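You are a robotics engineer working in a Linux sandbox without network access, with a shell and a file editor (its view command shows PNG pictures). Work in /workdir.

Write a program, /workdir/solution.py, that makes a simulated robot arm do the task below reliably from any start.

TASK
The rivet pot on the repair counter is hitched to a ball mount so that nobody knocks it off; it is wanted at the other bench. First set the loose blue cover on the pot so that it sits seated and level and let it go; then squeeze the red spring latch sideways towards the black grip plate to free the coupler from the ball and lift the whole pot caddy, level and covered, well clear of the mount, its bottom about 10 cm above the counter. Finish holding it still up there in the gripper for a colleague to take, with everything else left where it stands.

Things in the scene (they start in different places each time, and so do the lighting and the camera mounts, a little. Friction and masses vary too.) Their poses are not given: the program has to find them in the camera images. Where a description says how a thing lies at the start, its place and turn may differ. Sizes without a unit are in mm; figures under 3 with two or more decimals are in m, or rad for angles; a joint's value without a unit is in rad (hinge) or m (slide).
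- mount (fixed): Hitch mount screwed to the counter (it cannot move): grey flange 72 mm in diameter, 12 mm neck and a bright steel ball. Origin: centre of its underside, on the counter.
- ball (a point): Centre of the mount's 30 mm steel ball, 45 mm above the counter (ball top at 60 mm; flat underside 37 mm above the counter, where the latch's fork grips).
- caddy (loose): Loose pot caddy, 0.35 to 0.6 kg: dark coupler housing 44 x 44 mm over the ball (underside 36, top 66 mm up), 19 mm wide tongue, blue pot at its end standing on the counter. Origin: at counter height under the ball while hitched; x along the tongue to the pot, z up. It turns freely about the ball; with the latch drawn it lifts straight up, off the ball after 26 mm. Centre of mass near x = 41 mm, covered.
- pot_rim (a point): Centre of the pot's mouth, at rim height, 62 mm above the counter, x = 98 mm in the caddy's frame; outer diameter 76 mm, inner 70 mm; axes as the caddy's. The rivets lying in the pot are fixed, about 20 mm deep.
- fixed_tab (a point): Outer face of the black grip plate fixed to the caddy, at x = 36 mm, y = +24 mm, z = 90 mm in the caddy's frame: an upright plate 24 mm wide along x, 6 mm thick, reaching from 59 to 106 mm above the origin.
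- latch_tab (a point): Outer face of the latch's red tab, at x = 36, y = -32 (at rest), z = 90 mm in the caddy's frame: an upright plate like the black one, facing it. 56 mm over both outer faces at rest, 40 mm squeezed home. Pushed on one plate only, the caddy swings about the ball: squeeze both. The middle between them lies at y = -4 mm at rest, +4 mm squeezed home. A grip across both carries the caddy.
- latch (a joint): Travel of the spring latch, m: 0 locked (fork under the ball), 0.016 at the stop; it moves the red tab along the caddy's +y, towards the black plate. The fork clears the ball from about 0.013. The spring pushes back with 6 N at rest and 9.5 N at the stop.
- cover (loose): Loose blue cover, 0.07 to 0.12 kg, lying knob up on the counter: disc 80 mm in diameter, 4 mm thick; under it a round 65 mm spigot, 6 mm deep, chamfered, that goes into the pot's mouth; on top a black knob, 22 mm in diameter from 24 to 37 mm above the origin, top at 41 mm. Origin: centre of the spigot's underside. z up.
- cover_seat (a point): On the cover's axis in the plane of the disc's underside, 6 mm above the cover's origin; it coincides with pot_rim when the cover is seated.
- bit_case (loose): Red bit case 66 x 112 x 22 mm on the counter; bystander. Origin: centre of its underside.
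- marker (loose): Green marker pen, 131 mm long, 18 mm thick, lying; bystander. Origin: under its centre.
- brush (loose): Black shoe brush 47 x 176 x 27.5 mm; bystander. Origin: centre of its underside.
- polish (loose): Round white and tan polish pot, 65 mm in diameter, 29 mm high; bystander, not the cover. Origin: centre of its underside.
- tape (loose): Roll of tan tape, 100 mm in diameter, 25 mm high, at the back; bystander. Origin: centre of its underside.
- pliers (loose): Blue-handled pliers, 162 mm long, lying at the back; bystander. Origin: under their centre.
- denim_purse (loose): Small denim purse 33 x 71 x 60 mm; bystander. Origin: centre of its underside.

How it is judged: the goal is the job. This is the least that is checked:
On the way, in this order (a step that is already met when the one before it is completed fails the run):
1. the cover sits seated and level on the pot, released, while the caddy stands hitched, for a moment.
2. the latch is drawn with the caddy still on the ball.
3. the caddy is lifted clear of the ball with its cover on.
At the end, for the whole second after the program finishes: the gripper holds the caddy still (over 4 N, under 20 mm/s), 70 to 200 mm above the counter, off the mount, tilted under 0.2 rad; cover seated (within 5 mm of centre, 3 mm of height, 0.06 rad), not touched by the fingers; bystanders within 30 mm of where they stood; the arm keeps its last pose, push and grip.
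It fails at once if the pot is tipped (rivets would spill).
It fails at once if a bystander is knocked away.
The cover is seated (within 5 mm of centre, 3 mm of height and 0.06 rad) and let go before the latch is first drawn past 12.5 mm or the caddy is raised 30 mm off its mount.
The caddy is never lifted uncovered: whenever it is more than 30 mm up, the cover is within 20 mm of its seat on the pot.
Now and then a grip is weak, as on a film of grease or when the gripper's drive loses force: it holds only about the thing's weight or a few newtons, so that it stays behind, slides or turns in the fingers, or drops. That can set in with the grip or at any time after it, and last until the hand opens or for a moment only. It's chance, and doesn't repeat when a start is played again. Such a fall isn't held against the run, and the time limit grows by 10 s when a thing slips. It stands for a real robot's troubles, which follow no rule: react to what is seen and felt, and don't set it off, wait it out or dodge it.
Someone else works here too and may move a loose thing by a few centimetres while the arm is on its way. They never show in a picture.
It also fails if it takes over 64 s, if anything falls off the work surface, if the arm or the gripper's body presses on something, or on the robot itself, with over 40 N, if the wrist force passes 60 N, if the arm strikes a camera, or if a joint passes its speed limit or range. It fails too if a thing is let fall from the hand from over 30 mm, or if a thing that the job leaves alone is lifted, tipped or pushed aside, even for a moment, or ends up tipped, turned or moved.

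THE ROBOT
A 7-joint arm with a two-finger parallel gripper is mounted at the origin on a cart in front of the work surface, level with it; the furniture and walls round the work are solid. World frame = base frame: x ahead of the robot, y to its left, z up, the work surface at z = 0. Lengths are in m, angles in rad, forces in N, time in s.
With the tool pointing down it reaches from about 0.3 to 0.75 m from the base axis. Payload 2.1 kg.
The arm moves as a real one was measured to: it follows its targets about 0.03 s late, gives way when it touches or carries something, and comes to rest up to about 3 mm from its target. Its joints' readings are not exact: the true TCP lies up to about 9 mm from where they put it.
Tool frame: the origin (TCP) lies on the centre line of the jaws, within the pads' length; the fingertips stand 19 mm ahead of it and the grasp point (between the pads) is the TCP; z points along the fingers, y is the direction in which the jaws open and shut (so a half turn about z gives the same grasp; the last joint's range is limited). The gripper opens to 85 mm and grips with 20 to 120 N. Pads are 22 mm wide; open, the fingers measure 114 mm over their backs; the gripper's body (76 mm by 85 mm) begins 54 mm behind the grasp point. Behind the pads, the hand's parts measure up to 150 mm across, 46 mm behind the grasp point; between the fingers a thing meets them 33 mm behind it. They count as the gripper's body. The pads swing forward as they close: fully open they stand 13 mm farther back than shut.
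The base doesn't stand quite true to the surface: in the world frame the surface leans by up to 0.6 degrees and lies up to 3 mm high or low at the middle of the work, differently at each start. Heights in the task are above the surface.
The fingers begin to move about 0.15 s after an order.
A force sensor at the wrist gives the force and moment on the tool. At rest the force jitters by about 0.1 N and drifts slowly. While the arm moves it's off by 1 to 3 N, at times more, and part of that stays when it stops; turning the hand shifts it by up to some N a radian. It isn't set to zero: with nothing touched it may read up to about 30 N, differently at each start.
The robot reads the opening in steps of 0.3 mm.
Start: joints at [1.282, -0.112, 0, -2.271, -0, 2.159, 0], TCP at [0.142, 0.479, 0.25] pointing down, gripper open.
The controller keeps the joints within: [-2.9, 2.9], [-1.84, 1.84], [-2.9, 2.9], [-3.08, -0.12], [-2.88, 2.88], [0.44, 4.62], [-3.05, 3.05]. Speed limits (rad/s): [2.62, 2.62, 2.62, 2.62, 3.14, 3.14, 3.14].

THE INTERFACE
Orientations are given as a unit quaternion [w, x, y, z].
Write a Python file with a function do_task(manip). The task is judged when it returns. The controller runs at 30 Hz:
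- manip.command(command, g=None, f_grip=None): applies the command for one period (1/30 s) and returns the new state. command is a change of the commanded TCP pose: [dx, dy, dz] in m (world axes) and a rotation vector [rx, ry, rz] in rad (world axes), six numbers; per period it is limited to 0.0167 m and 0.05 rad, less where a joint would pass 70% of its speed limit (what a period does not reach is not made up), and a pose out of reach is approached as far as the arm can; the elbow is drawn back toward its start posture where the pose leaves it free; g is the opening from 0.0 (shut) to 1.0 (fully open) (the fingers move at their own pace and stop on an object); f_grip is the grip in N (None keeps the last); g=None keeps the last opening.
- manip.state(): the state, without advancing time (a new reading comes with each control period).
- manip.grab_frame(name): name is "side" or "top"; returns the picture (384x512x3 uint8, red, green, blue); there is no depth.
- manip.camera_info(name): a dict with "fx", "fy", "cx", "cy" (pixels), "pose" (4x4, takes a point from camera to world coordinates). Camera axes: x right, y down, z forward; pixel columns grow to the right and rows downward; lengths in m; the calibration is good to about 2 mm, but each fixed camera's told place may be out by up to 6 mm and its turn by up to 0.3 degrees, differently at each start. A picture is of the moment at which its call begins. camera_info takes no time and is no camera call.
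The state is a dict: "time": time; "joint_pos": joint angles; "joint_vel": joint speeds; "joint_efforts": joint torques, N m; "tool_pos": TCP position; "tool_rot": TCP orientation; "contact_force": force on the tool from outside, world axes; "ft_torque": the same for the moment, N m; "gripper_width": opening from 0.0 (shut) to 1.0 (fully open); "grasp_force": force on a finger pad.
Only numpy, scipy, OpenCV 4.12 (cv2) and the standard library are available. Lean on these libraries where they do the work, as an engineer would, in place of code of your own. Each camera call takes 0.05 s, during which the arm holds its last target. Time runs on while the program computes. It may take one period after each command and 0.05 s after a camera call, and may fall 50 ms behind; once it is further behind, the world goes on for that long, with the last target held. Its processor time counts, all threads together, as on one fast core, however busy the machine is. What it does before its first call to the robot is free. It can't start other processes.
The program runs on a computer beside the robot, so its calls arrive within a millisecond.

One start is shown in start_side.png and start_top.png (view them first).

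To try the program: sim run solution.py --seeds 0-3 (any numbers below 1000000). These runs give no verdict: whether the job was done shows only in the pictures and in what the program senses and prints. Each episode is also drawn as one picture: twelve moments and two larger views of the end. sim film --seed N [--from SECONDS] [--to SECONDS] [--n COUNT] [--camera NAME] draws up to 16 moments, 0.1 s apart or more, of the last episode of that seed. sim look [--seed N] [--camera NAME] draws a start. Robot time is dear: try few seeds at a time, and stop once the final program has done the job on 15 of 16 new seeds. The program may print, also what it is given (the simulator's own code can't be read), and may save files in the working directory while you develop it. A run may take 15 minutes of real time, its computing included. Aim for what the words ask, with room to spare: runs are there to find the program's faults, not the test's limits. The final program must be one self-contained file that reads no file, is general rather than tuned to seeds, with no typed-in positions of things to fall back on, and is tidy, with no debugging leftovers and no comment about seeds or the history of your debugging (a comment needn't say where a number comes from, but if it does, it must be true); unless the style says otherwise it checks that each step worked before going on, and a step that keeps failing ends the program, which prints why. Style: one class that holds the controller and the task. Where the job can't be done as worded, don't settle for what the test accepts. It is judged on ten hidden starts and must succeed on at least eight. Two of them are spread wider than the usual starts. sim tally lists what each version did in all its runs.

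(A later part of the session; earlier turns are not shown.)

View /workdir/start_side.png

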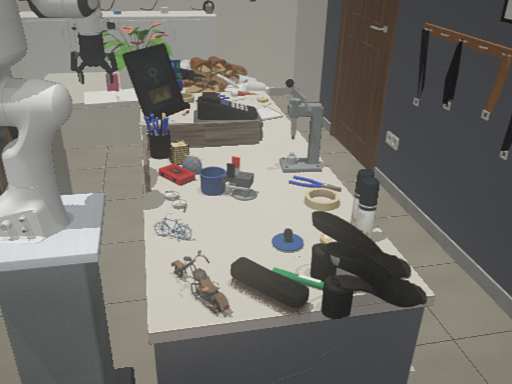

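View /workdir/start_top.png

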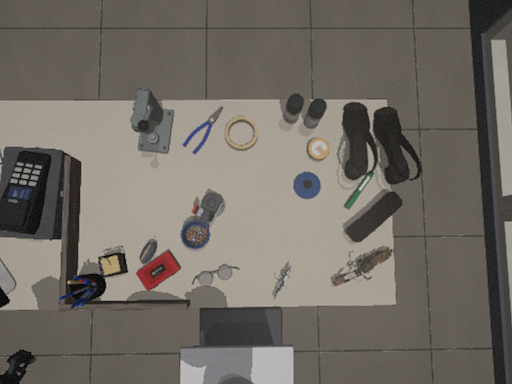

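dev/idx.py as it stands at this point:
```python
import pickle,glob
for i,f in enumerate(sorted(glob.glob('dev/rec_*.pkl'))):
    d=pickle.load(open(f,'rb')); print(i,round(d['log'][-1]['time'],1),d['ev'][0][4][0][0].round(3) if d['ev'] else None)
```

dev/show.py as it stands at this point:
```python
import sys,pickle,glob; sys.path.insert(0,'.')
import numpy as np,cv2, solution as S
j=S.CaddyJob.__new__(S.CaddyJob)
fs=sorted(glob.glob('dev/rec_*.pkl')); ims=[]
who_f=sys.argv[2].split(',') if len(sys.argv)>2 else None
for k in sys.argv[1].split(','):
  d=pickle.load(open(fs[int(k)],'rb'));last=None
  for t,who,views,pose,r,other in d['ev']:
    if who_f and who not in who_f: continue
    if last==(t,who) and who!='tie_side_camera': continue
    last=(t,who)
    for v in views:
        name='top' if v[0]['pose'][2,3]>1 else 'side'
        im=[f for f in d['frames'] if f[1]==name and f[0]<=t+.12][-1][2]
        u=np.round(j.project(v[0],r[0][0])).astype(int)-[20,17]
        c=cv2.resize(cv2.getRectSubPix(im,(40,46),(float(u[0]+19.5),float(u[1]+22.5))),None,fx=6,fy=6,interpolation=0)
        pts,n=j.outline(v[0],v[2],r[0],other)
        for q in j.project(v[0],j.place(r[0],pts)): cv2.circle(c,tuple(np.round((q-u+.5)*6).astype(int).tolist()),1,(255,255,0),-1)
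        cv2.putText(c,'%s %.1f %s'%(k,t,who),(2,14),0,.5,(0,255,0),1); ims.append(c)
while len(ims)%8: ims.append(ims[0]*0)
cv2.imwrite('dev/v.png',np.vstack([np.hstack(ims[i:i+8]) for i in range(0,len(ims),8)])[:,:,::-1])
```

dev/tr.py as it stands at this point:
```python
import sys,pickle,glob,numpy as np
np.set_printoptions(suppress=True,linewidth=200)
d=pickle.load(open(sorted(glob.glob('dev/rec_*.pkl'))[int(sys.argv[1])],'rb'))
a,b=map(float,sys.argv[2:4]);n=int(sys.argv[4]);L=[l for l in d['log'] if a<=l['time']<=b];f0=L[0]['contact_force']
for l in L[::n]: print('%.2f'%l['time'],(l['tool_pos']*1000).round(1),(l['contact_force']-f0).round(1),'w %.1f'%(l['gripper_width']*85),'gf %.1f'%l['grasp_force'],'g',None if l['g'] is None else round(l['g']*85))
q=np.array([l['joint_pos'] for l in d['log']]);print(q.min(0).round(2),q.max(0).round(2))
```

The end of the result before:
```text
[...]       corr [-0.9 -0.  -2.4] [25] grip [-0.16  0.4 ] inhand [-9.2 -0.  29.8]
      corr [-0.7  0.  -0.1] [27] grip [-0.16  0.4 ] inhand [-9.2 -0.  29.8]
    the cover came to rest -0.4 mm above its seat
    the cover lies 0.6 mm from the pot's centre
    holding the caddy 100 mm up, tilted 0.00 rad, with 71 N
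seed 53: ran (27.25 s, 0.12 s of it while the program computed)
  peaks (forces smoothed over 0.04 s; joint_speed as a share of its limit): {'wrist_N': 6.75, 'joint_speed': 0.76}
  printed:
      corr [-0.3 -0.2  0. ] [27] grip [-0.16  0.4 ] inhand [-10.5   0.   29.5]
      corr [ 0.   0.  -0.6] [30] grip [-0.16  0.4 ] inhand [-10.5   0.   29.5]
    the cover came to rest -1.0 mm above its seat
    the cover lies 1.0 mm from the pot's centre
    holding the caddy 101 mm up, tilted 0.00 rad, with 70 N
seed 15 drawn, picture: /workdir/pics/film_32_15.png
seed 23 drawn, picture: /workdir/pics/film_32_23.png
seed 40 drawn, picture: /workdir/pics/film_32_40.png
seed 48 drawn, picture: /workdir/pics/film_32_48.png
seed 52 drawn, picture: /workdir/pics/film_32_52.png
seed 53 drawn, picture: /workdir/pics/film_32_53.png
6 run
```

```bash
cd /workdir; python3 dev/idx.py | tail -6; cat > dev/t7.py <<'E'
import sys,pickle,glob; sys.path.insert(0,'.')
import numpy as np, solution as S
np.set_printoptions(suppress=True,linewidth=200)
for k in sys.argv[1].split(','):
    d=pickle.load(open(sorted(glob.glob('dev/rec_*.pkl'))[int(k)],'rb'));print(k)
    for t,who,v,pose,r,o in d['ev']:
        if who in sys.argv[2].split(','): print('  %.1f'%t,who,(r[0][0]*1000).round(1),((r[0][0]-pose[0])*1000).round(1),r[0][1].as_euler('ZYX').round(3),r[1])
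E
python3 dev/t7.py -6,-5,-4,-3,-2,-1 look_at_held,refind_pot | uniq; python3 dev/show.py -6,-5,-4,-3,-2,-1 look_at_held,bring_cover_over_pot,locate_hand
```

View /workdir/dev/v.png

View /workdir/pics/film_32_52.png

```text
15 26.6 [0.546 0.211 0.062]
16 30.7 [0.532 0.22  0.062]
17 25.9 [0.573 0.07  0.062]
18 28.4 [0.484 0.078 0.062]
19 29.0 [0.513 0.281 0.062]
20 40.3 [0.434 0.189 0.062]
-6
  13.8 refind_pot [546.6 211.   62. ] [0.2 0.5 0. ] [2.714 0.    0.   ] [50]
  13.8 look_at_held [545.2 210.2  89. ] [-0.7  0.  -3.3] [-0.17  -0.011 -0.   ] [27]
  13.8 look_at_held [545.2 210.2  88.9] [-0.7  0.   1.7] [-0.17  -0.012 -0.   ] [27]
  18.7 refind_pot [546.4 211.7  62. ] [0.1 1.2 0. ] [2.714 0.    0.   ] [37]
  18.7 refind_pot [546.5 212.   62. ] [ -2.  -10.6   0. ] [2.714 0.    0.   ] [37]
  20.3 look_at_held [546.7 210.5  61.1] [ 0.4  0.  -0.9] [ 2.714 -0.013  0.   ] [67]
  24.0 look_at_held [547.7 210.5  62. ] [1.3 0.  0. ] [ 2.714 -0.011  0.   ] [66]
-5
  16.4 refind_pot [532.5 225.8  62. ] [0.4 5.3 0. ] [2.827 0.    0.   ] [7]
  16.4 refind_pot [555.1 253.9  62. ] [ -4.3 -13.9   0. ] [2.827 0.    0.   ] [38]
  16.4 look_at_held [532.5 218.7  94.7] [-0.7  0.   2.8] [-0.159  0.023 -0.   ] [24]
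  16.4 look_at_held [532.4 218.7  94.7] [-0.8  0.  -2.2] [-0.159  0.022  0.   ] [24]
  17.7 refind_pot [555.1 254.   62. ] [-0.   0.1  0. ] [2.404 0.    0.   ] [43]
  17.7 look_at_held [553.8 253.3  92.2] [-1.2  0.  -0.2] [-0.159  0.007 -0.   ] [28]
  22.6 refind_pot [555.3 254.5  62. ] [0.2 0.7 0. ] [2.404 0.    0.   ] [35]
  24.3 look_at_held [555.5 253.9  61.7] [ 0.4  0.  -0.3] [ 2.426 -0.003  0.   ] [57]
  28.1 look_at_held [556.9 253.9  63.3] [1.8 0.  1.3] [2.426 0.004 0.   ] [53]
-4
  13.2 refind_pot [572.8  71.8  62. ] [0.2 1.3 0. ] [2.71 0.   0.  ] [53]
  13.2 look_at_held [572.3  70.2  91.9] [ 0.   0.  -0.6] [-0.205 -0.012  0.   ] [30]
  18.0 refind_pot [572.7  72.2  62. ] [0.  1.7 0. ] [2.71 0.   0.  ] [40]
  19.5 look_at_held [572.6  70.5  61.2] [-0.1  0.  -0.8] [ 2.71  -0.003  0.   ] [70]
  23.3 look_at_held [573.2  70.5  61.8] [ 0.5  0.  -0.2] [ 2.71  -0.003  0.   ] [73]
-3
  16.1 refind_pot [483.6  78.4  62. ] [-0.1  0.3  0. ] [3.02 0.   0.  ] [61]
  16.1 look_at_held [483.3  78.7  88.8] [-0.2  0.  -3.6] [-0.128 -0.007  0.   ] [29]
  16.1 look_at_held [483.3  78.7  88.8] [0.  0.  1.1] [-0.128 -0.007  0.   ] [29]
  20.6 refind_pot [484.   79.3  62. ] [0.3 1.1 0. ] [3.02 0.   0.  ] [47]
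  22.0 look_at_held [483.9  78.2  61.3] [ 0.1  0.  -0.7] [ 3.021 -0.008  0.   ] [76]
  25.8 look_at_held [484.7  78.2  62. ] [ 1.  0. -0.] [ 3.021 -0.014  0.   ] [75]
-2
  14.1 refind_pot [517.3 294.   62. ] [ 4.  13.2  0. ] [2.568 0.    0.   ] [8]
  14.1 refind_pot [550.5 314.2  62. ] [2.1 0.8 0. ] [2.568 0.    0.   ] [35]
  14.1 look_at_held [512.8 278.5  89.4] [-0.9 -0.  -2.4] [-0.142 -0.002  0.   ] [25]
  15.4 refind_pot [550.4 314.2  62. ] [-0.1 -0.   0. ] [2.052 0.    0.   ] [41]
  15.4 look_at_held [550.  313.7  91.5] [-0.7  0.  -0.1] [-0.142  0.     0.   ] [27]
  20.3 refind_pot [550.7 314.2  62. ] [ 0.1 -0.1  0. ] [2.052 0.    0.   ] [30]
  22.6 look_at_held [550.5 314.2  61.8] [-0.1  0.  -0.2] [2.059 0.015 0.   ] [52]
  26.4 look_at_held [552.  314.2  62.3] [1.5 0.  0.3] [ 2.059 -0.012  0.   ] [46]
-1
  27.9 refind_pot [433.2 188.   62. ] [-0.5 -1.1  0. ] [2.849 0.    0.   ] [52]
  27.9 look_at_held [434.  188.7  92. ] [0.3 0.  0.4] [-0.111 -0.001  0.   ] [28]
  32.4 refind_pot [433.4 188.1  62. ] [-0.3 -1.   0. ] [2.849 0.    0.   ] [41]
  33.9 look_at_held [433.1 189.1  61.2] [-0.7  0.  -0.8] [2.848 0.01  0.   ] [68]
  37.7 look_at_held [433.9 189.1  61.8] [ 0.2  0.  -0.2] [2.848 0.014 0.   ] [69]
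```

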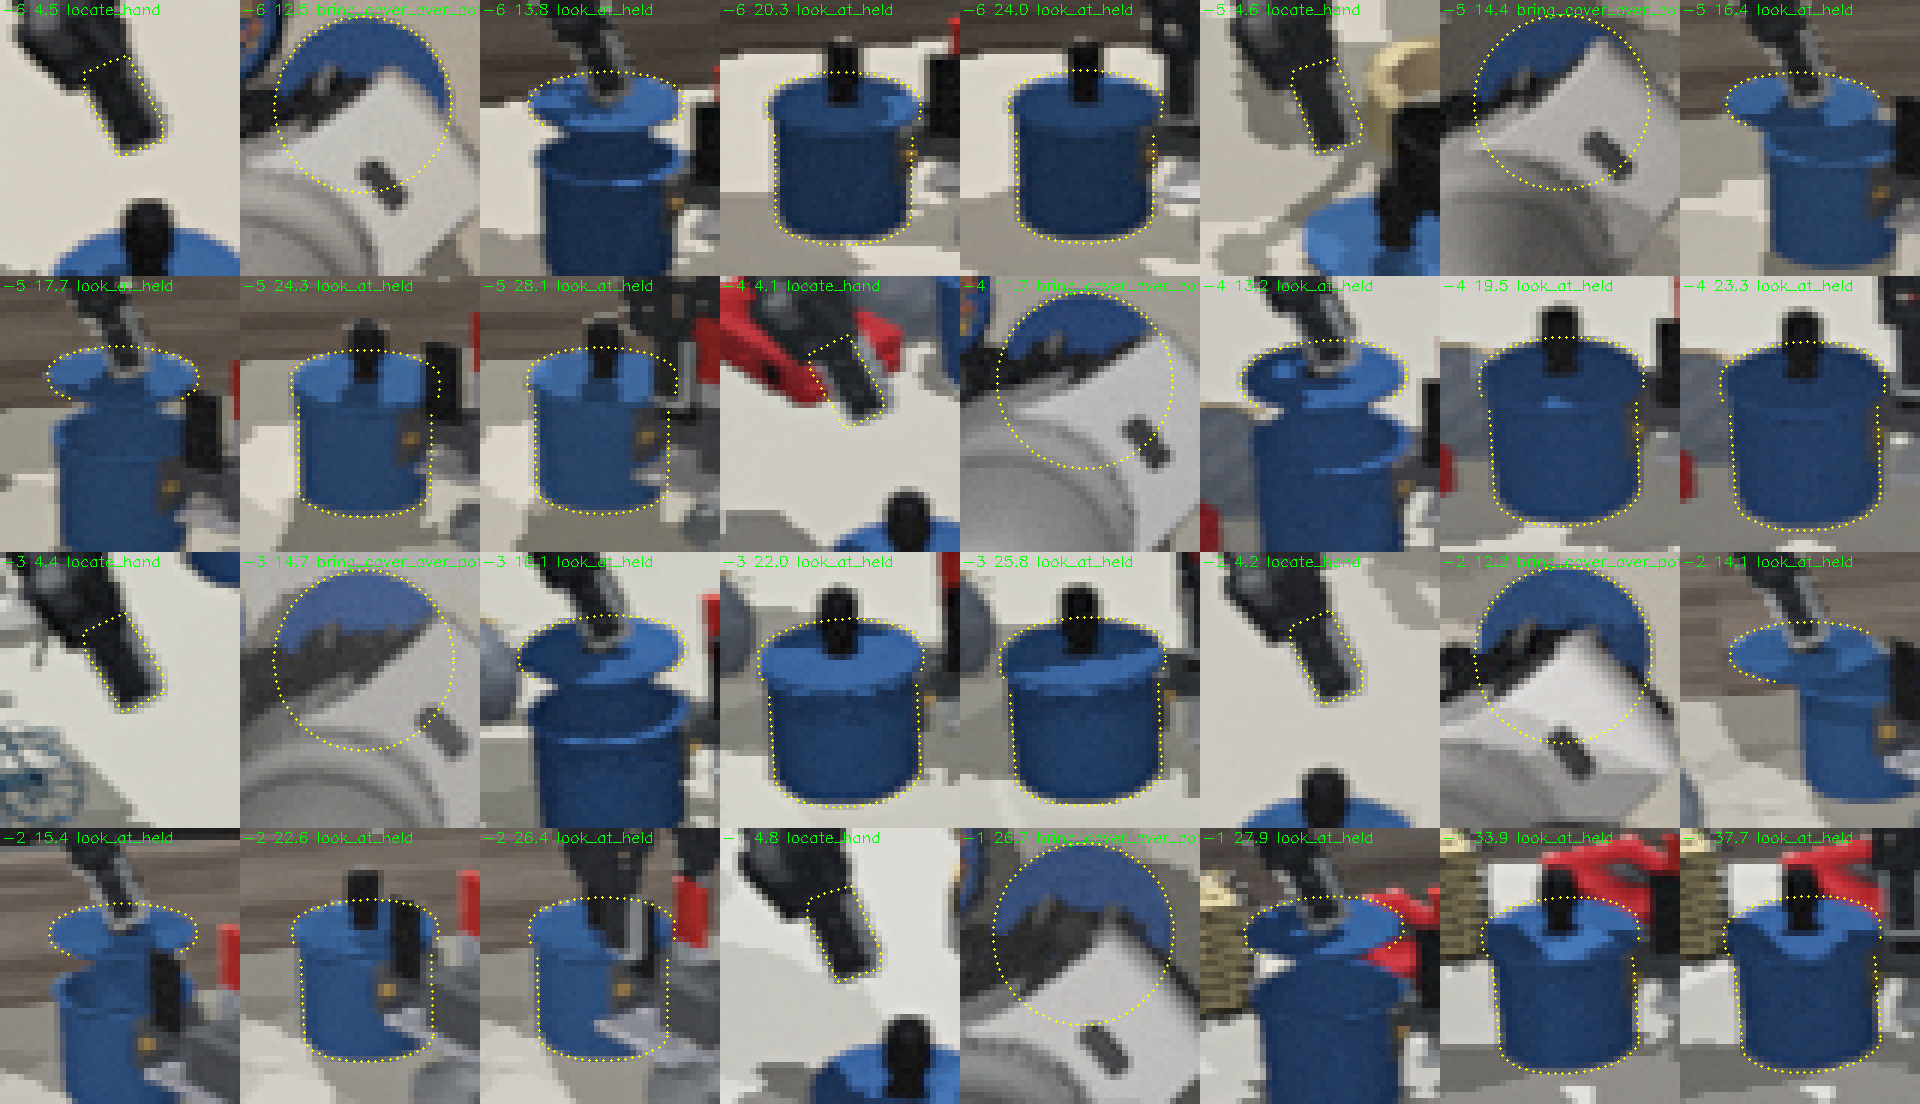

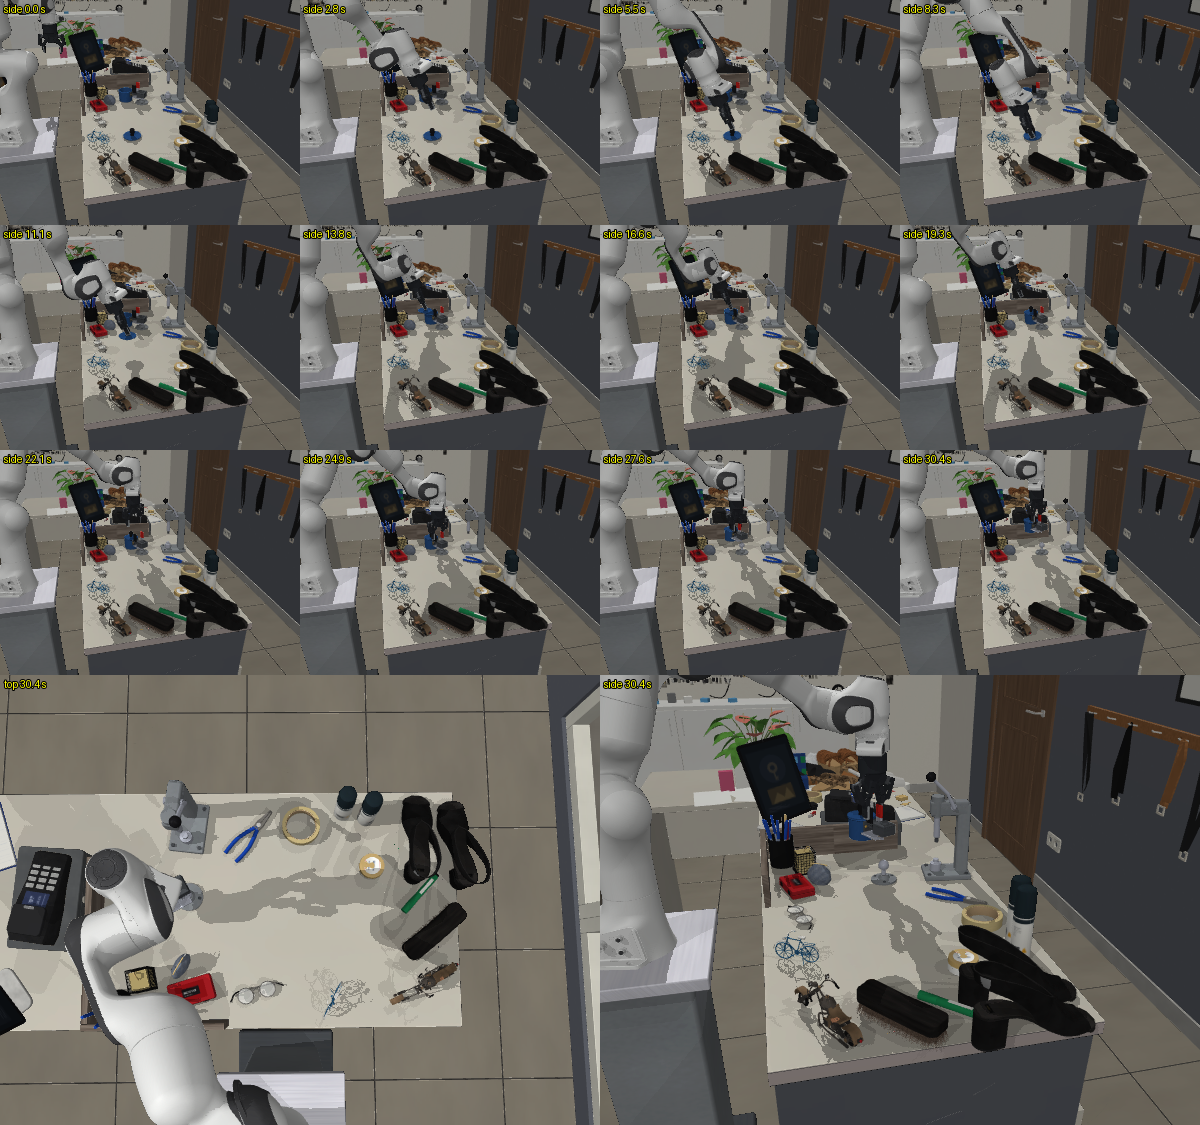

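```bash
cd /workdir; cat > dev/seq.py <<'E'
import sys,pickle,glob; sys.path.insert(0,'.')
import numpy as np,cv2, solution as S
j=S.CaddyJob.__new__(S.CaddyJob);rows=[]
for k in sys.argv[1].split(','):
    d=pickle.load(open(sorted(glob.glob('dev/rec_*.pkl'))[int(k)],'rb'));p=d['ev'][0][4][0][0]+[.04,0,0]
    for n in('top','side'):
        row=[]
        for f in [f for f in d['frames'] if f[1]==n][:6]:
            x=cv2.resize(cv2.getRectSubPix(f[2],(80,80),tuple(np.round(j.project(d['cams'][n],p))+.5)),None,fx=4,fy=4,interpolation=cv2.INTER_CUBIC)
            cv2.putText(x,'%.1f'%f[0],(2,18),0,.7,(0,255,0),2);row.append(x)
        rows.append(np.hstack(row))
cv2.imwrite('dev/v.png',np.vstack(rows)[:,:,::-1])
E
python3 dev/seq.py -5,-2; python3 dev/tr.py -2 0 14.2 6
```

View /workdir/dev/v.png

```text
0.30 [142.1 478.3 249.7] [0. 0. 0.] w 84.9 gf 0.0 g 0
0.50 [142.7 477.7 249.6] [-0.7  0.7  0.2] w 75.2 gf 0.0 g 0
0.70 [150.5 465.2 247.6] [-0.9  0.3  0.8] w 46.2 gf 0.0 g 0
0.90 [167.7 435.4 243.4] [-1.1  0.8  1. ] w 14.7 gf 0.0 g 0
1.10 [195.6 387.  236.1] [ 1.3 -0.8  0.6] w 0.0 gf 0.0 g 0
1.30 [232.1 321.9 226.3] [-1.2 -0.1 -1.5] w 0.0 gf 0.0 g 0
1.50 [274.6 245.1 214.6] [-0.2  0.8  1.4] w 0.0 gf 0.0 g 0
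1.70 [319.8 162.7 202.2] [-2.5  0.7 -1.9] w 0.0 gf 0.0 g 0
1.90 [363.7  82.  190.4] [0.2 2.1 0.9] w 0.0 gf 0.0 g 0
2.10 [404.4  10.1 177.5] [ 0.9 -0.5 -0.9] w 0.0 gf 0.0 g 0
2.30 [437.9 -48.6 168.1] [ 0.1 -1.   0.3] w 0.0 gf 0.0 g 0
2.50 [461.1 -90.2 161.5] [ 0.6 -1.2 -0.9] w 0.0 gf 0.0 g 0
2.70 [ 474.5 -112.   157.8] [ 0.6 -0.6 -0.6] w 0.0 gf 0.0 g 0
2.90 [ 479.2 -119.5  156.4] [-0.1 -1.   0.1] w 0.0 gf 0.0 g 0
3.10 [ 479.9 -118.7  156.6] [-0.1  0.3  0.2] w 0.0 gf 0.0 g None
3.30 [ 479.3 -120.2  148.8] [-0.  -0.2  1.3] w 0.0 gf 0.0 g None
3.50 [ 478.1 -119.5  125.2] [-0.9 -0.  -1.2] w 0.0 gf 0.0 g None
3.70 [ 480.2 -118.2  111.6] [-0.  -1.1  0.7] w 0.0 gf 0.0 g None
3.90 [ 480.4 -119.8   99.7] [ 0.4 -0.4 -0.5] w 0.0 gf 0.0 g None
4.10 [ 481.9 -119.7  101.6] [-0.1 -0.3  0.1] w 0.0 gf 0.0 g None
4.45 [ 481.6 -119.7  101. ] [-0.3 -0.2 -0.5] w 0.0 gf 0.0 g 55
4.65 [ 481. -119.  104.] [-0.3  0.3  0.6] w 15.7 gf 0.0 g 55
4.85 [ 478.8 -118.4  107. ] [-0.3 -0.4 -0.5] w 45.5 gf 0.0 g None
5.05 [ 478.  -117.7  105. ] [ 0.4 -0.1  0.1] w 54.8 gf 0.0 g None
5.25 [ 477.3 -117.7   94.7] [-0.2  0.3  0.5] w 54.8 gf 0.0 g None
5.45 [ 477.2 -117.7   79. ] [-0.3  0.1 -0.7] w 54.8 gf 0.0 g None
5.65 [ 477.3 -117.9   64.2] [ 0.3 -0.  -0.8] w 54.8 gf 0.0 g None
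5.85 [ 478.2 -119.2   55.7] [-0.6  0.2 -0.7] w 54.8 gf 0.0 g None
6.15 [ 479.2 -118.    54.3] [ 1.   0.2 -0.1] w 54.8 gf 0.0 g None
6.35 [ 477.7 -119.5   49.7] [ 0.4 -0.6 -0.3] w 54.8 gf 0.0 g None
6.55 [ 478.4 -119.    45.4] [-0.1 -0.4 -0.1] w 54.8 gf 0.0 g None
6.75 [ 478.4 -119.4   42.2] [-0.2  0.7 -0.2] w 54.8 gf 0.0 g None
6.95 [ 478.3 -119.4   37.9] [ 0.   0.4 -0.4] w 54.8 gf 0.0 g None
7.15 [ 478.4 -119.4   34.1] [ 0.1 -0.5  0.1] w 54.8 gf 0.0 g None
7.35 [ 478.4 -119.6   30.2] [ 0.1  0.3 -0.4] w 54.8 gf 0.0 g None
7.55 [ 479.3 -119.6   29.5] [-2.   0.9  5.8] w 54.8 gf 3.1 g None
7.75 [ 479.7 -119.8   29.5] [0.3 0.3 3.9] w 54.8 gf 2.0 g None
7.95 [ 479.5 -119.7   29.6] [0.4 0.3 1.1] w 54.8 gf 0.7 g None
8.15 [ 478.7 -119.8   30.1] [ 0.2  0.4 -0.5] w 54.8 gf 0.0 g None
8.35 [ 478.9 -119.8   32. ] [-0.4 -0.1 -1.1] w 54.8 gf 0.0 g None
8.55 [ 479.5 -118.7   40.4] [ 0.4 -0.2 -0.2] w 54.8 gf 0.0 g None
8.75 [ 477.8 -118.5   39.8] [ 0.1  0.4 -0.2] w 54.8 gf 0.0 g None
8.95 [ 477.7 -118.3   37.7] [-0.1  0.1 -0.4] w 54.8 gf 0.0 g 0
9.15 [ 478.2 -118.7   38.2] [ 0.1 -0.1 -0.1] w 29.4 gf 0.0 g 0
9.45 [ 478.4 -118.7   38.4] [-0.2  0.3  0.2] w 20.1 gf 39.1 g None
9.65 [ 479.2 -119.2   41. ] [-0.5 -0.1 -2.8] w 20.1 gf 39.1 g None
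9.85 [ 481.9 -119.6   70.2] [ 0.1 -0.7  0.6] w 20.1 gf 39.1 g None
10.05 [ 480.4 -119.9  100.7] [-1.6 -0.  -1.2] w 20.1 gf 39.1 g None
10.25 [ 480.2 -119.   117.1] [ 0.3  0.2 -0.2] w 20.1 gf 39.1 g None
10.45 [ 477.  -119.5  118.3] [-0.1 -0.4 -1. ] w 20.1 gf 39.1 g None
10.65 [ 479.  -107.3  117.5] [ 0.8 -2.  -1.7] w 20.1 gf 39.1 g None
10.85 [476.2 -77.3 117.5] [-1.   0.2 -0.8] w 20.1 gf 39.1 g None
11.05 [474.  -43.9 118.1] [ 0.4 -1.1 -2.7] w 20.1 gf 39.1 g None
11.25 [469.   23.4 117.9] [1.4 0.4 0.9] w 20.1 gf 39.1 g None
11.45 [463.5  94.3 119.3] [1.  0.9 0.3] w 20.1 gf 39.1 g None
11.65 [460.7 133.8 118.8] [-0.3  1.  -0.6] w 20.1 gf 39.1 g None
11.85 [460.4 144.9 118.8] [-0.4  0.1 -0.9] w 20.1 gf 39.1 g None
12.05 [460.8 143.6 118.9] [-0.  -0.4 -1.3] w 20.1 gf 39.1 g None
12.30 [460.7 144.2 118.9] [ 0.1 -0.4 -1.2] w 20.1 gf 39.1 g None
12.50 [467.4 153.9 119.7] [-1.5 -1.7 -0.5] w 20.1 gf 39.1 g None
12.70 [488.3 183.2 119.2] [ 0.4  0.1 -1.9] w 20.1 gf 39.1 g None
12.90 [509.1 212.2 118.7] [ 0.5 -0.2 -1.3] w 20.1 gf 39.1 g None
13.10 [516.9 222.5 118.2] [-0.3  0.4 -0.7] w 20.1 gf 39.2 g None
13.30 [514.4 241.4 120.7] [ 0.3 -1.7 -2.2] w 20.1 gf 39.1 g None
13.50 [512.1 268.9 123.1] [-0.3  1.4 -0.8] w 20.1 gf 39.1 g None
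13.70 [513.  272.1 123.6] [ 0.4  0.1 -0.8] w 20.1 gf 39.1 g None
13.90 [511.1 279.8 123.9] [-0.5  0.2 -0.7] w 20.1 gf 39.1 g None
14.10 [511.8 280.5 124.2] [ 0.1 -0.3 -1. ] w 20.1 gf 39.1 g None
[-0.32 -0.65 -0.68 -2.96 -0.92  2.16 -1.78] [ 1.28  0.51  0.28 -1.82  1.93  3.25  1.5 ]
```

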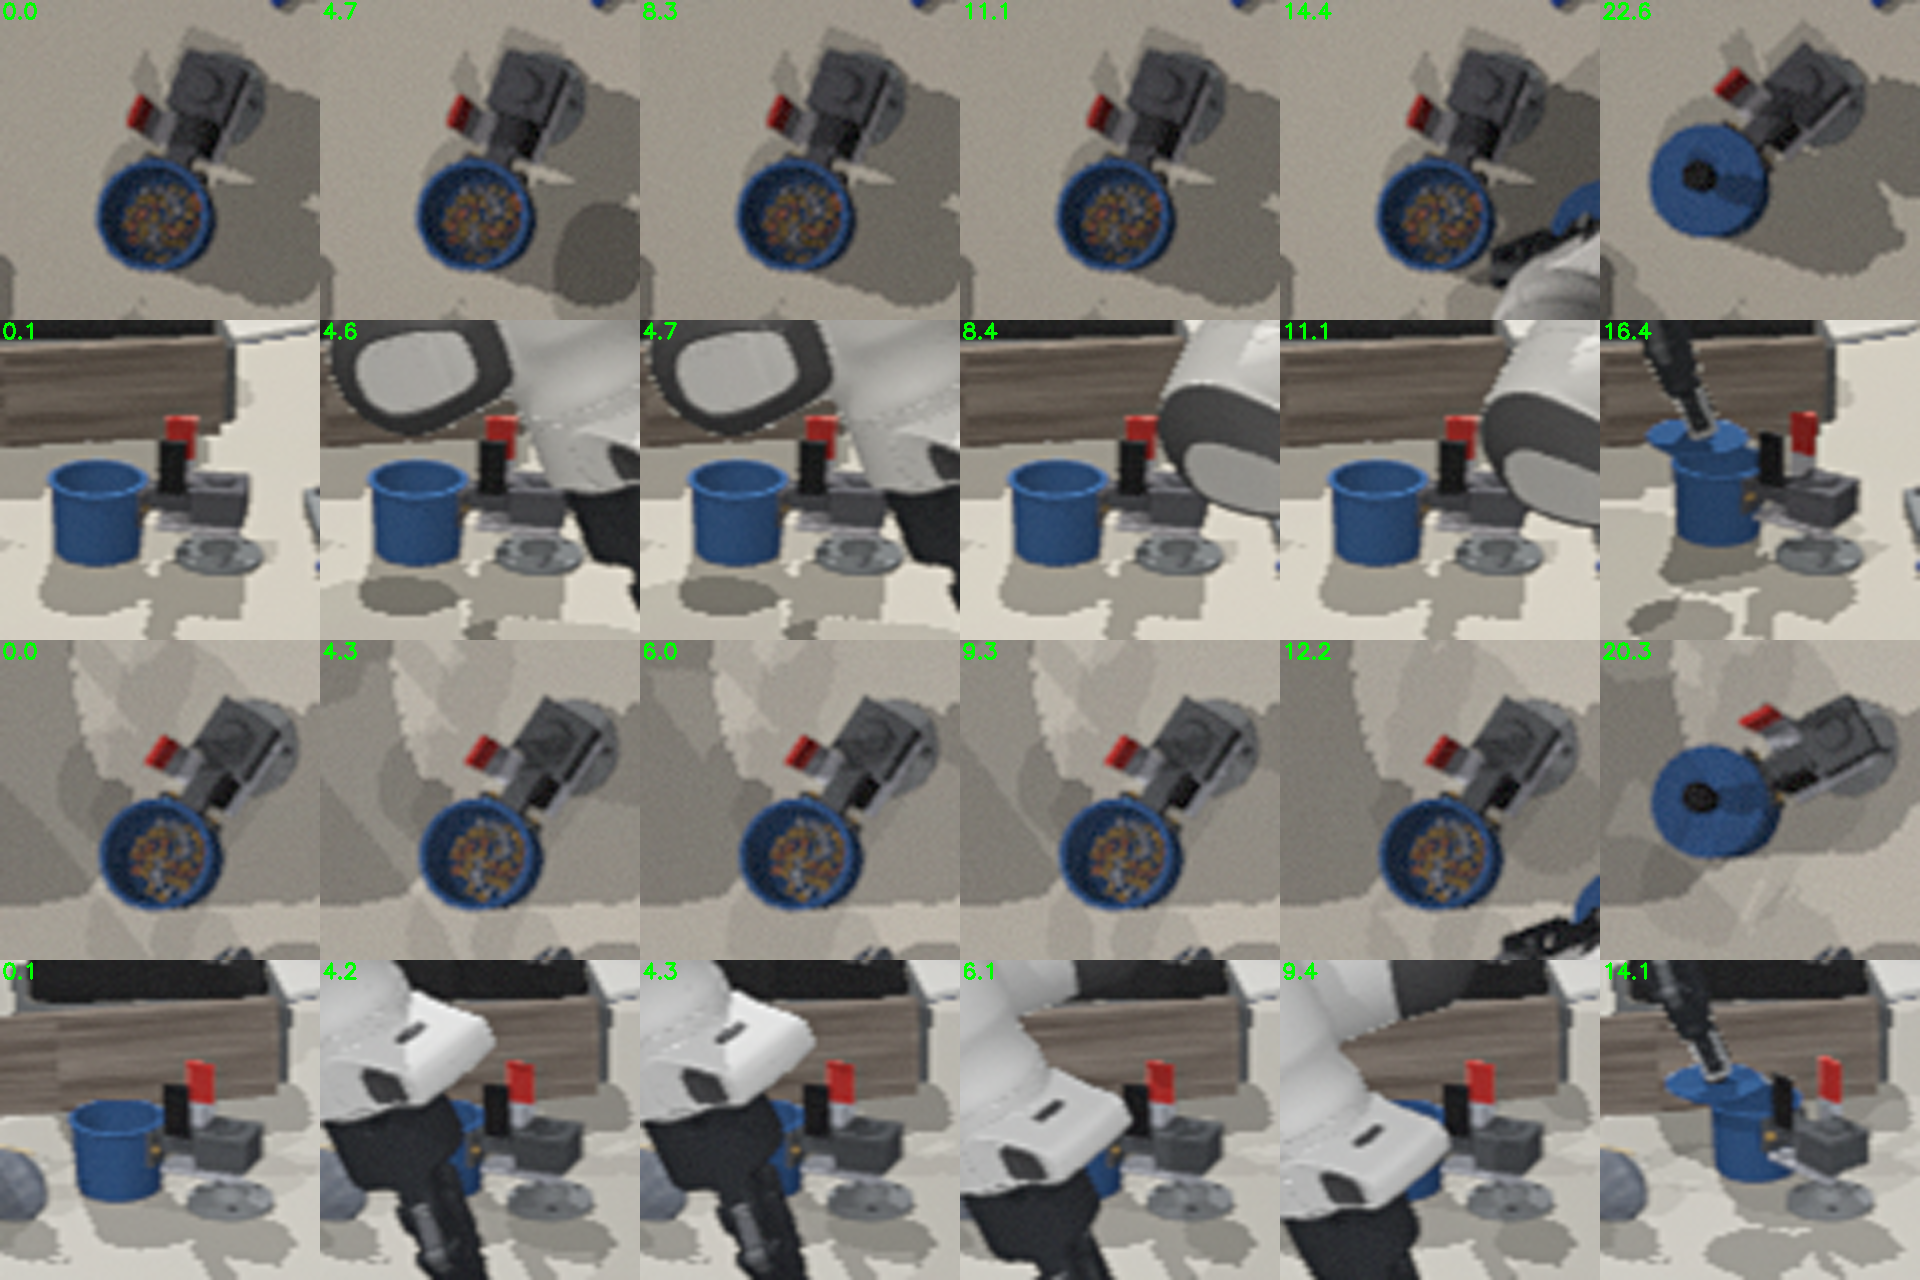

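```bash
cd /workdir; cat > dev/jt.py <<'E'
import sys,pickle,glob,numpy as np
np.set_printoptions(suppress=True,linewidth=200)
lim=np.array([2.62]*4+[3.14]*3)
fs=sorted(glob.glob('dev/rec_*.pkl'))
d=pickle.load(open(fs[int(sys.argv[1])],'rb'));L=d['log'];c=d['frames'][0][3]['tool_pos']+np.cumsum([l['c'][:3] for l in L],0)
for i in range(0,len(L),4):
    l=L[i]
    if np.abs(l['joint_vel']/lim).max()>.25: print('%.2f'%l['time'],((c[i]-l['tool_pos'])*1000).round(0),l['joint_pos'].round(2),(l['joint_vel']/lim).round(2))
E
python3 dev/jt.py -2
```

```text
1.10 [  4. -10.  -2.] [ 1.18 -0.32 -0.05 -2.54 -0.07  2.26  0.11] [-0.16 -0.24 -0.06 -0.29 -0.09  0.09  0.1 ]
1.23 [  5. -11.  -3.] [ 1.11 -0.41 -0.08 -2.65 -0.12  2.3   0.16] [-0.23 -0.26 -0.08 -0.3  -0.11  0.1   0.09]
1.37 [  5. -12.  -3.] [ 1.02 -0.5  -0.11 -2.75 -0.17  2.34  0.19] [-0.3  -0.25 -0.1  -0.28 -0.14  0.11  0.07]
1.50 [  6. -12.  -3.] [ 0.9  -0.58 -0.15 -2.84 -0.23  2.39  0.21] [-0.37 -0.2  -0.13 -0.24 -0.16  0.12  0.03]
1.63 [  7. -12.  -4.] [ 0.76 -0.64 -0.2  -2.91 -0.3   2.45  0.22] [-0.41 -0.09 -0.17 -0.16 -0.17  0.16  0.  ]
1.77 [  7. -11.  -4.] [ 0.62 -0.64 -0.27 -2.95 -0.37  2.53  0.22] [-0.4   0.04 -0.19 -0.07 -0.17  0.2  -0.  ]
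1.90 [  8. -10.  -4.] [ 0.49 -0.6  -0.33 -2.96 -0.44  2.62  0.22] [-0.33  0.2  -0.19  0.02 -0.13  0.25 -0.01]
2.03 [ 8. -9. -3.] [ 0.39 -0.51 -0.4  -2.93 -0.48  2.73  0.22] [-0.22  0.29 -0.19  0.11 -0.06  0.25 -0.01]
2.17 [ 6. -8. -2.] [ 0.33 -0.41 -0.47 -2.89 -0.49  2.82  0.22] [-0.11  0.28 -0.18  0.14 -0.    0.2  -0.01]
3.37 [ 2. -1. -6.] [ 0.33 -0.07 -0.59 -2.73  0.01  3.06 -0.11] [ 0.17  0.15 -0.07 -0.01  0.41  0.12 -0.31]
3.50 [ 2. -1. -6.] [ 0.42 -0.01 -0.62 -2.72  0.28  3.11 -0.31] [ 0.22  0.17 -0.02  0.04  0.75  0.09 -0.57]
3.63 [  1.  -2. -12.] [ 0.44  0.04 -0.58 -2.7   0.58  3.13 -0.55] [-0.08  0.12  0.24  0.1   0.7   0.   -0.56]
3.77 [  0.  -2. -12.] [ 0.36  0.08 -0.46 -2.66  0.84  3.13 -0.76] [-0.28  0.12  0.35  0.09  0.42  0.02 -0.36]
5.25 [  1.  -2. -13.] [ 0.02  0.11 -0.11 -2.65  0.92  3.16 -0.85] [-0.24  0.1   0.29  0.08  0.33  0.04 -0.29]
5.38 [  1.  -2. -13.] [-0.07  0.15  0.   -2.62  1.07  3.18 -0.98] [-0.28  0.12  0.34  0.1   0.37  0.05 -0.35]
5.52 [  1.  -2. -13.] [-0.17  0.19  0.12 -2.58  1.23  3.21 -1.13] [-0.29  0.13  0.33  0.12  0.38  0.06 -0.38]
5.65 [  1.  -2. -12.] [-0.27  0.23  0.23 -2.54  1.39  3.24 -1.3 ] [-0.24  0.12  0.26  0.14  0.39  0.06 -0.41]
5.78 [  1.  -1. -11.] [-0.32  0.27  0.28 -2.49  1.55  3.25 -1.47] [-0.03  0.08  0.03  0.13  0.36  0.01 -0.38]
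9.72 [-2.  0. -3.] [ 0.31  0.31 -0.35 -2.46  1.72  3.1  -1.56] [-0.01 -0.16  0.03 -0.11 -0.36  0.06  0.34]
9.85 [-4.  0. -5.] [ 0.3   0.24 -0.35 -2.52  1.5   3.12 -1.35] [ 0.01 -0.27 -0.03 -0.22 -0.69  0.05  0.63]
9.98 [-4.  0. -4.] [ 0.36  0.15 -0.41 -2.59  1.2   3.13 -1.08] [ 0.25 -0.21 -0.33 -0.21 -0.71  0.    0.63]
10.12 [-3.  0. -0.] [ 0.46  0.09 -0.55 -2.65  0.91  3.13 -0.82] [ 0.3  -0.15 -0.41 -0.14 -0.7  -0.    0.59]
10.25 [-3. -1. -2.] [ 0.53  0.04 -0.66 -2.69  0.63  3.13 -0.59] [ 0.04 -0.12 -0.16 -0.09 -0.55 -0.01  0.43]
10.65 [-3.  5. -2.] [ 0.47  0.02 -0.62 -2.72  0.39  3.13 -0.38] [-0.   -0.04  0.   -0.08 -0.53  0.05  0.51]
10.78 [-3. 12. -1.] [ 0.47 -0.   -0.63 -2.76  0.1   3.15 -0.1 ] [-0.06 -0.06  0.   -0.08 -0.74  0.03  0.68]
10.92 [-4. 37. -2.] [ 0.42 -0.01 -0.61 -2.77 -0.2   3.16  0.17] [-0.18 -0.02  0.11  0.   -0.7   0.    0.64]
11.05 [-6. 60. -2.] [ 0.37 -0.02 -0.56 -2.77 -0.49  3.15  0.45] [-0.1  -0.02  0.18  0.02 -0.66 -0.04  0.72]
11.18 [-7. 71. -2.] [ 0.36 -0.03 -0.49 -2.75 -0.74  3.12  0.75] [-0.   -0.02  0.26  0.06 -0.51 -0.1   0.7 ]
11.32 [-7. 69. -2.] [ 0.37 -0.03 -0.38 -2.73 -0.88  3.07  1.  ] [ 0.08  0.    0.3   0.07 -0.18 -0.14  0.45]
19.33 [-20.  60.  -0.] [ 0.74  0.11 -0.11 -2.28 -0.43  2.6   1.05] [ 0.04 -0.27  0.09 -0.23  0.1  -0.09 -0.1 ]
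19.47 [-20.  59.   0.] [ 0.76  0.   -0.08 -2.36 -0.38  2.56  1.  ] [ 0.08 -0.31  0.1  -0.25  0.15 -0.12 -0.12]
19.60 [-20.  59.  -0.] [ 0.8  -0.11 -0.04 -2.45 -0.31  2.5   0.95] [ 0.11 -0.33  0.09 -0.22  0.18 -0.16 -0.12]
19.73 [-18.  60.  -1.] [ 0.84 -0.22 -0.01 -2.52 -0.23  2.43  0.9 ] [ 0.14 -0.29  0.08 -0.17  0.17 -0.17 -0.09]
21.35 [ 3. 61. -5.] [ 0.8  -0.18 -0.05 -2.46 -0.08  2.32  1.05] [-0.13  0.27 -0.09  0.21  0.01  0.03  0.17]
21.48 [ 3. 62. -5.] [ 0.76 -0.08 -0.08 -2.37 -0.07  2.33  1.12] [-0.12  0.29 -0.08  0.26  0.05  0.01  0.17]
21.62 [ 2. 61. -5.] [ 0.72  0.02 -0.11 -2.28 -0.04  2.33  1.19] [-0.11  0.3  -0.08  0.29  0.07 -0.    0.17]
21.75 [ 1. 61. -4.] [ 0.68  0.12 -0.14 -2.17 -0.01  2.32  1.26] [-0.09  0.29 -0.06  0.31  0.08 -0.05  0.16]
21.88 [-1. 62. -3.] [ 0.65  0.22 -0.15 -2.06  0.02  2.3   1.33] [-0.08  0.25 -0.04  0.3   0.07 -0.06  0.14]
```

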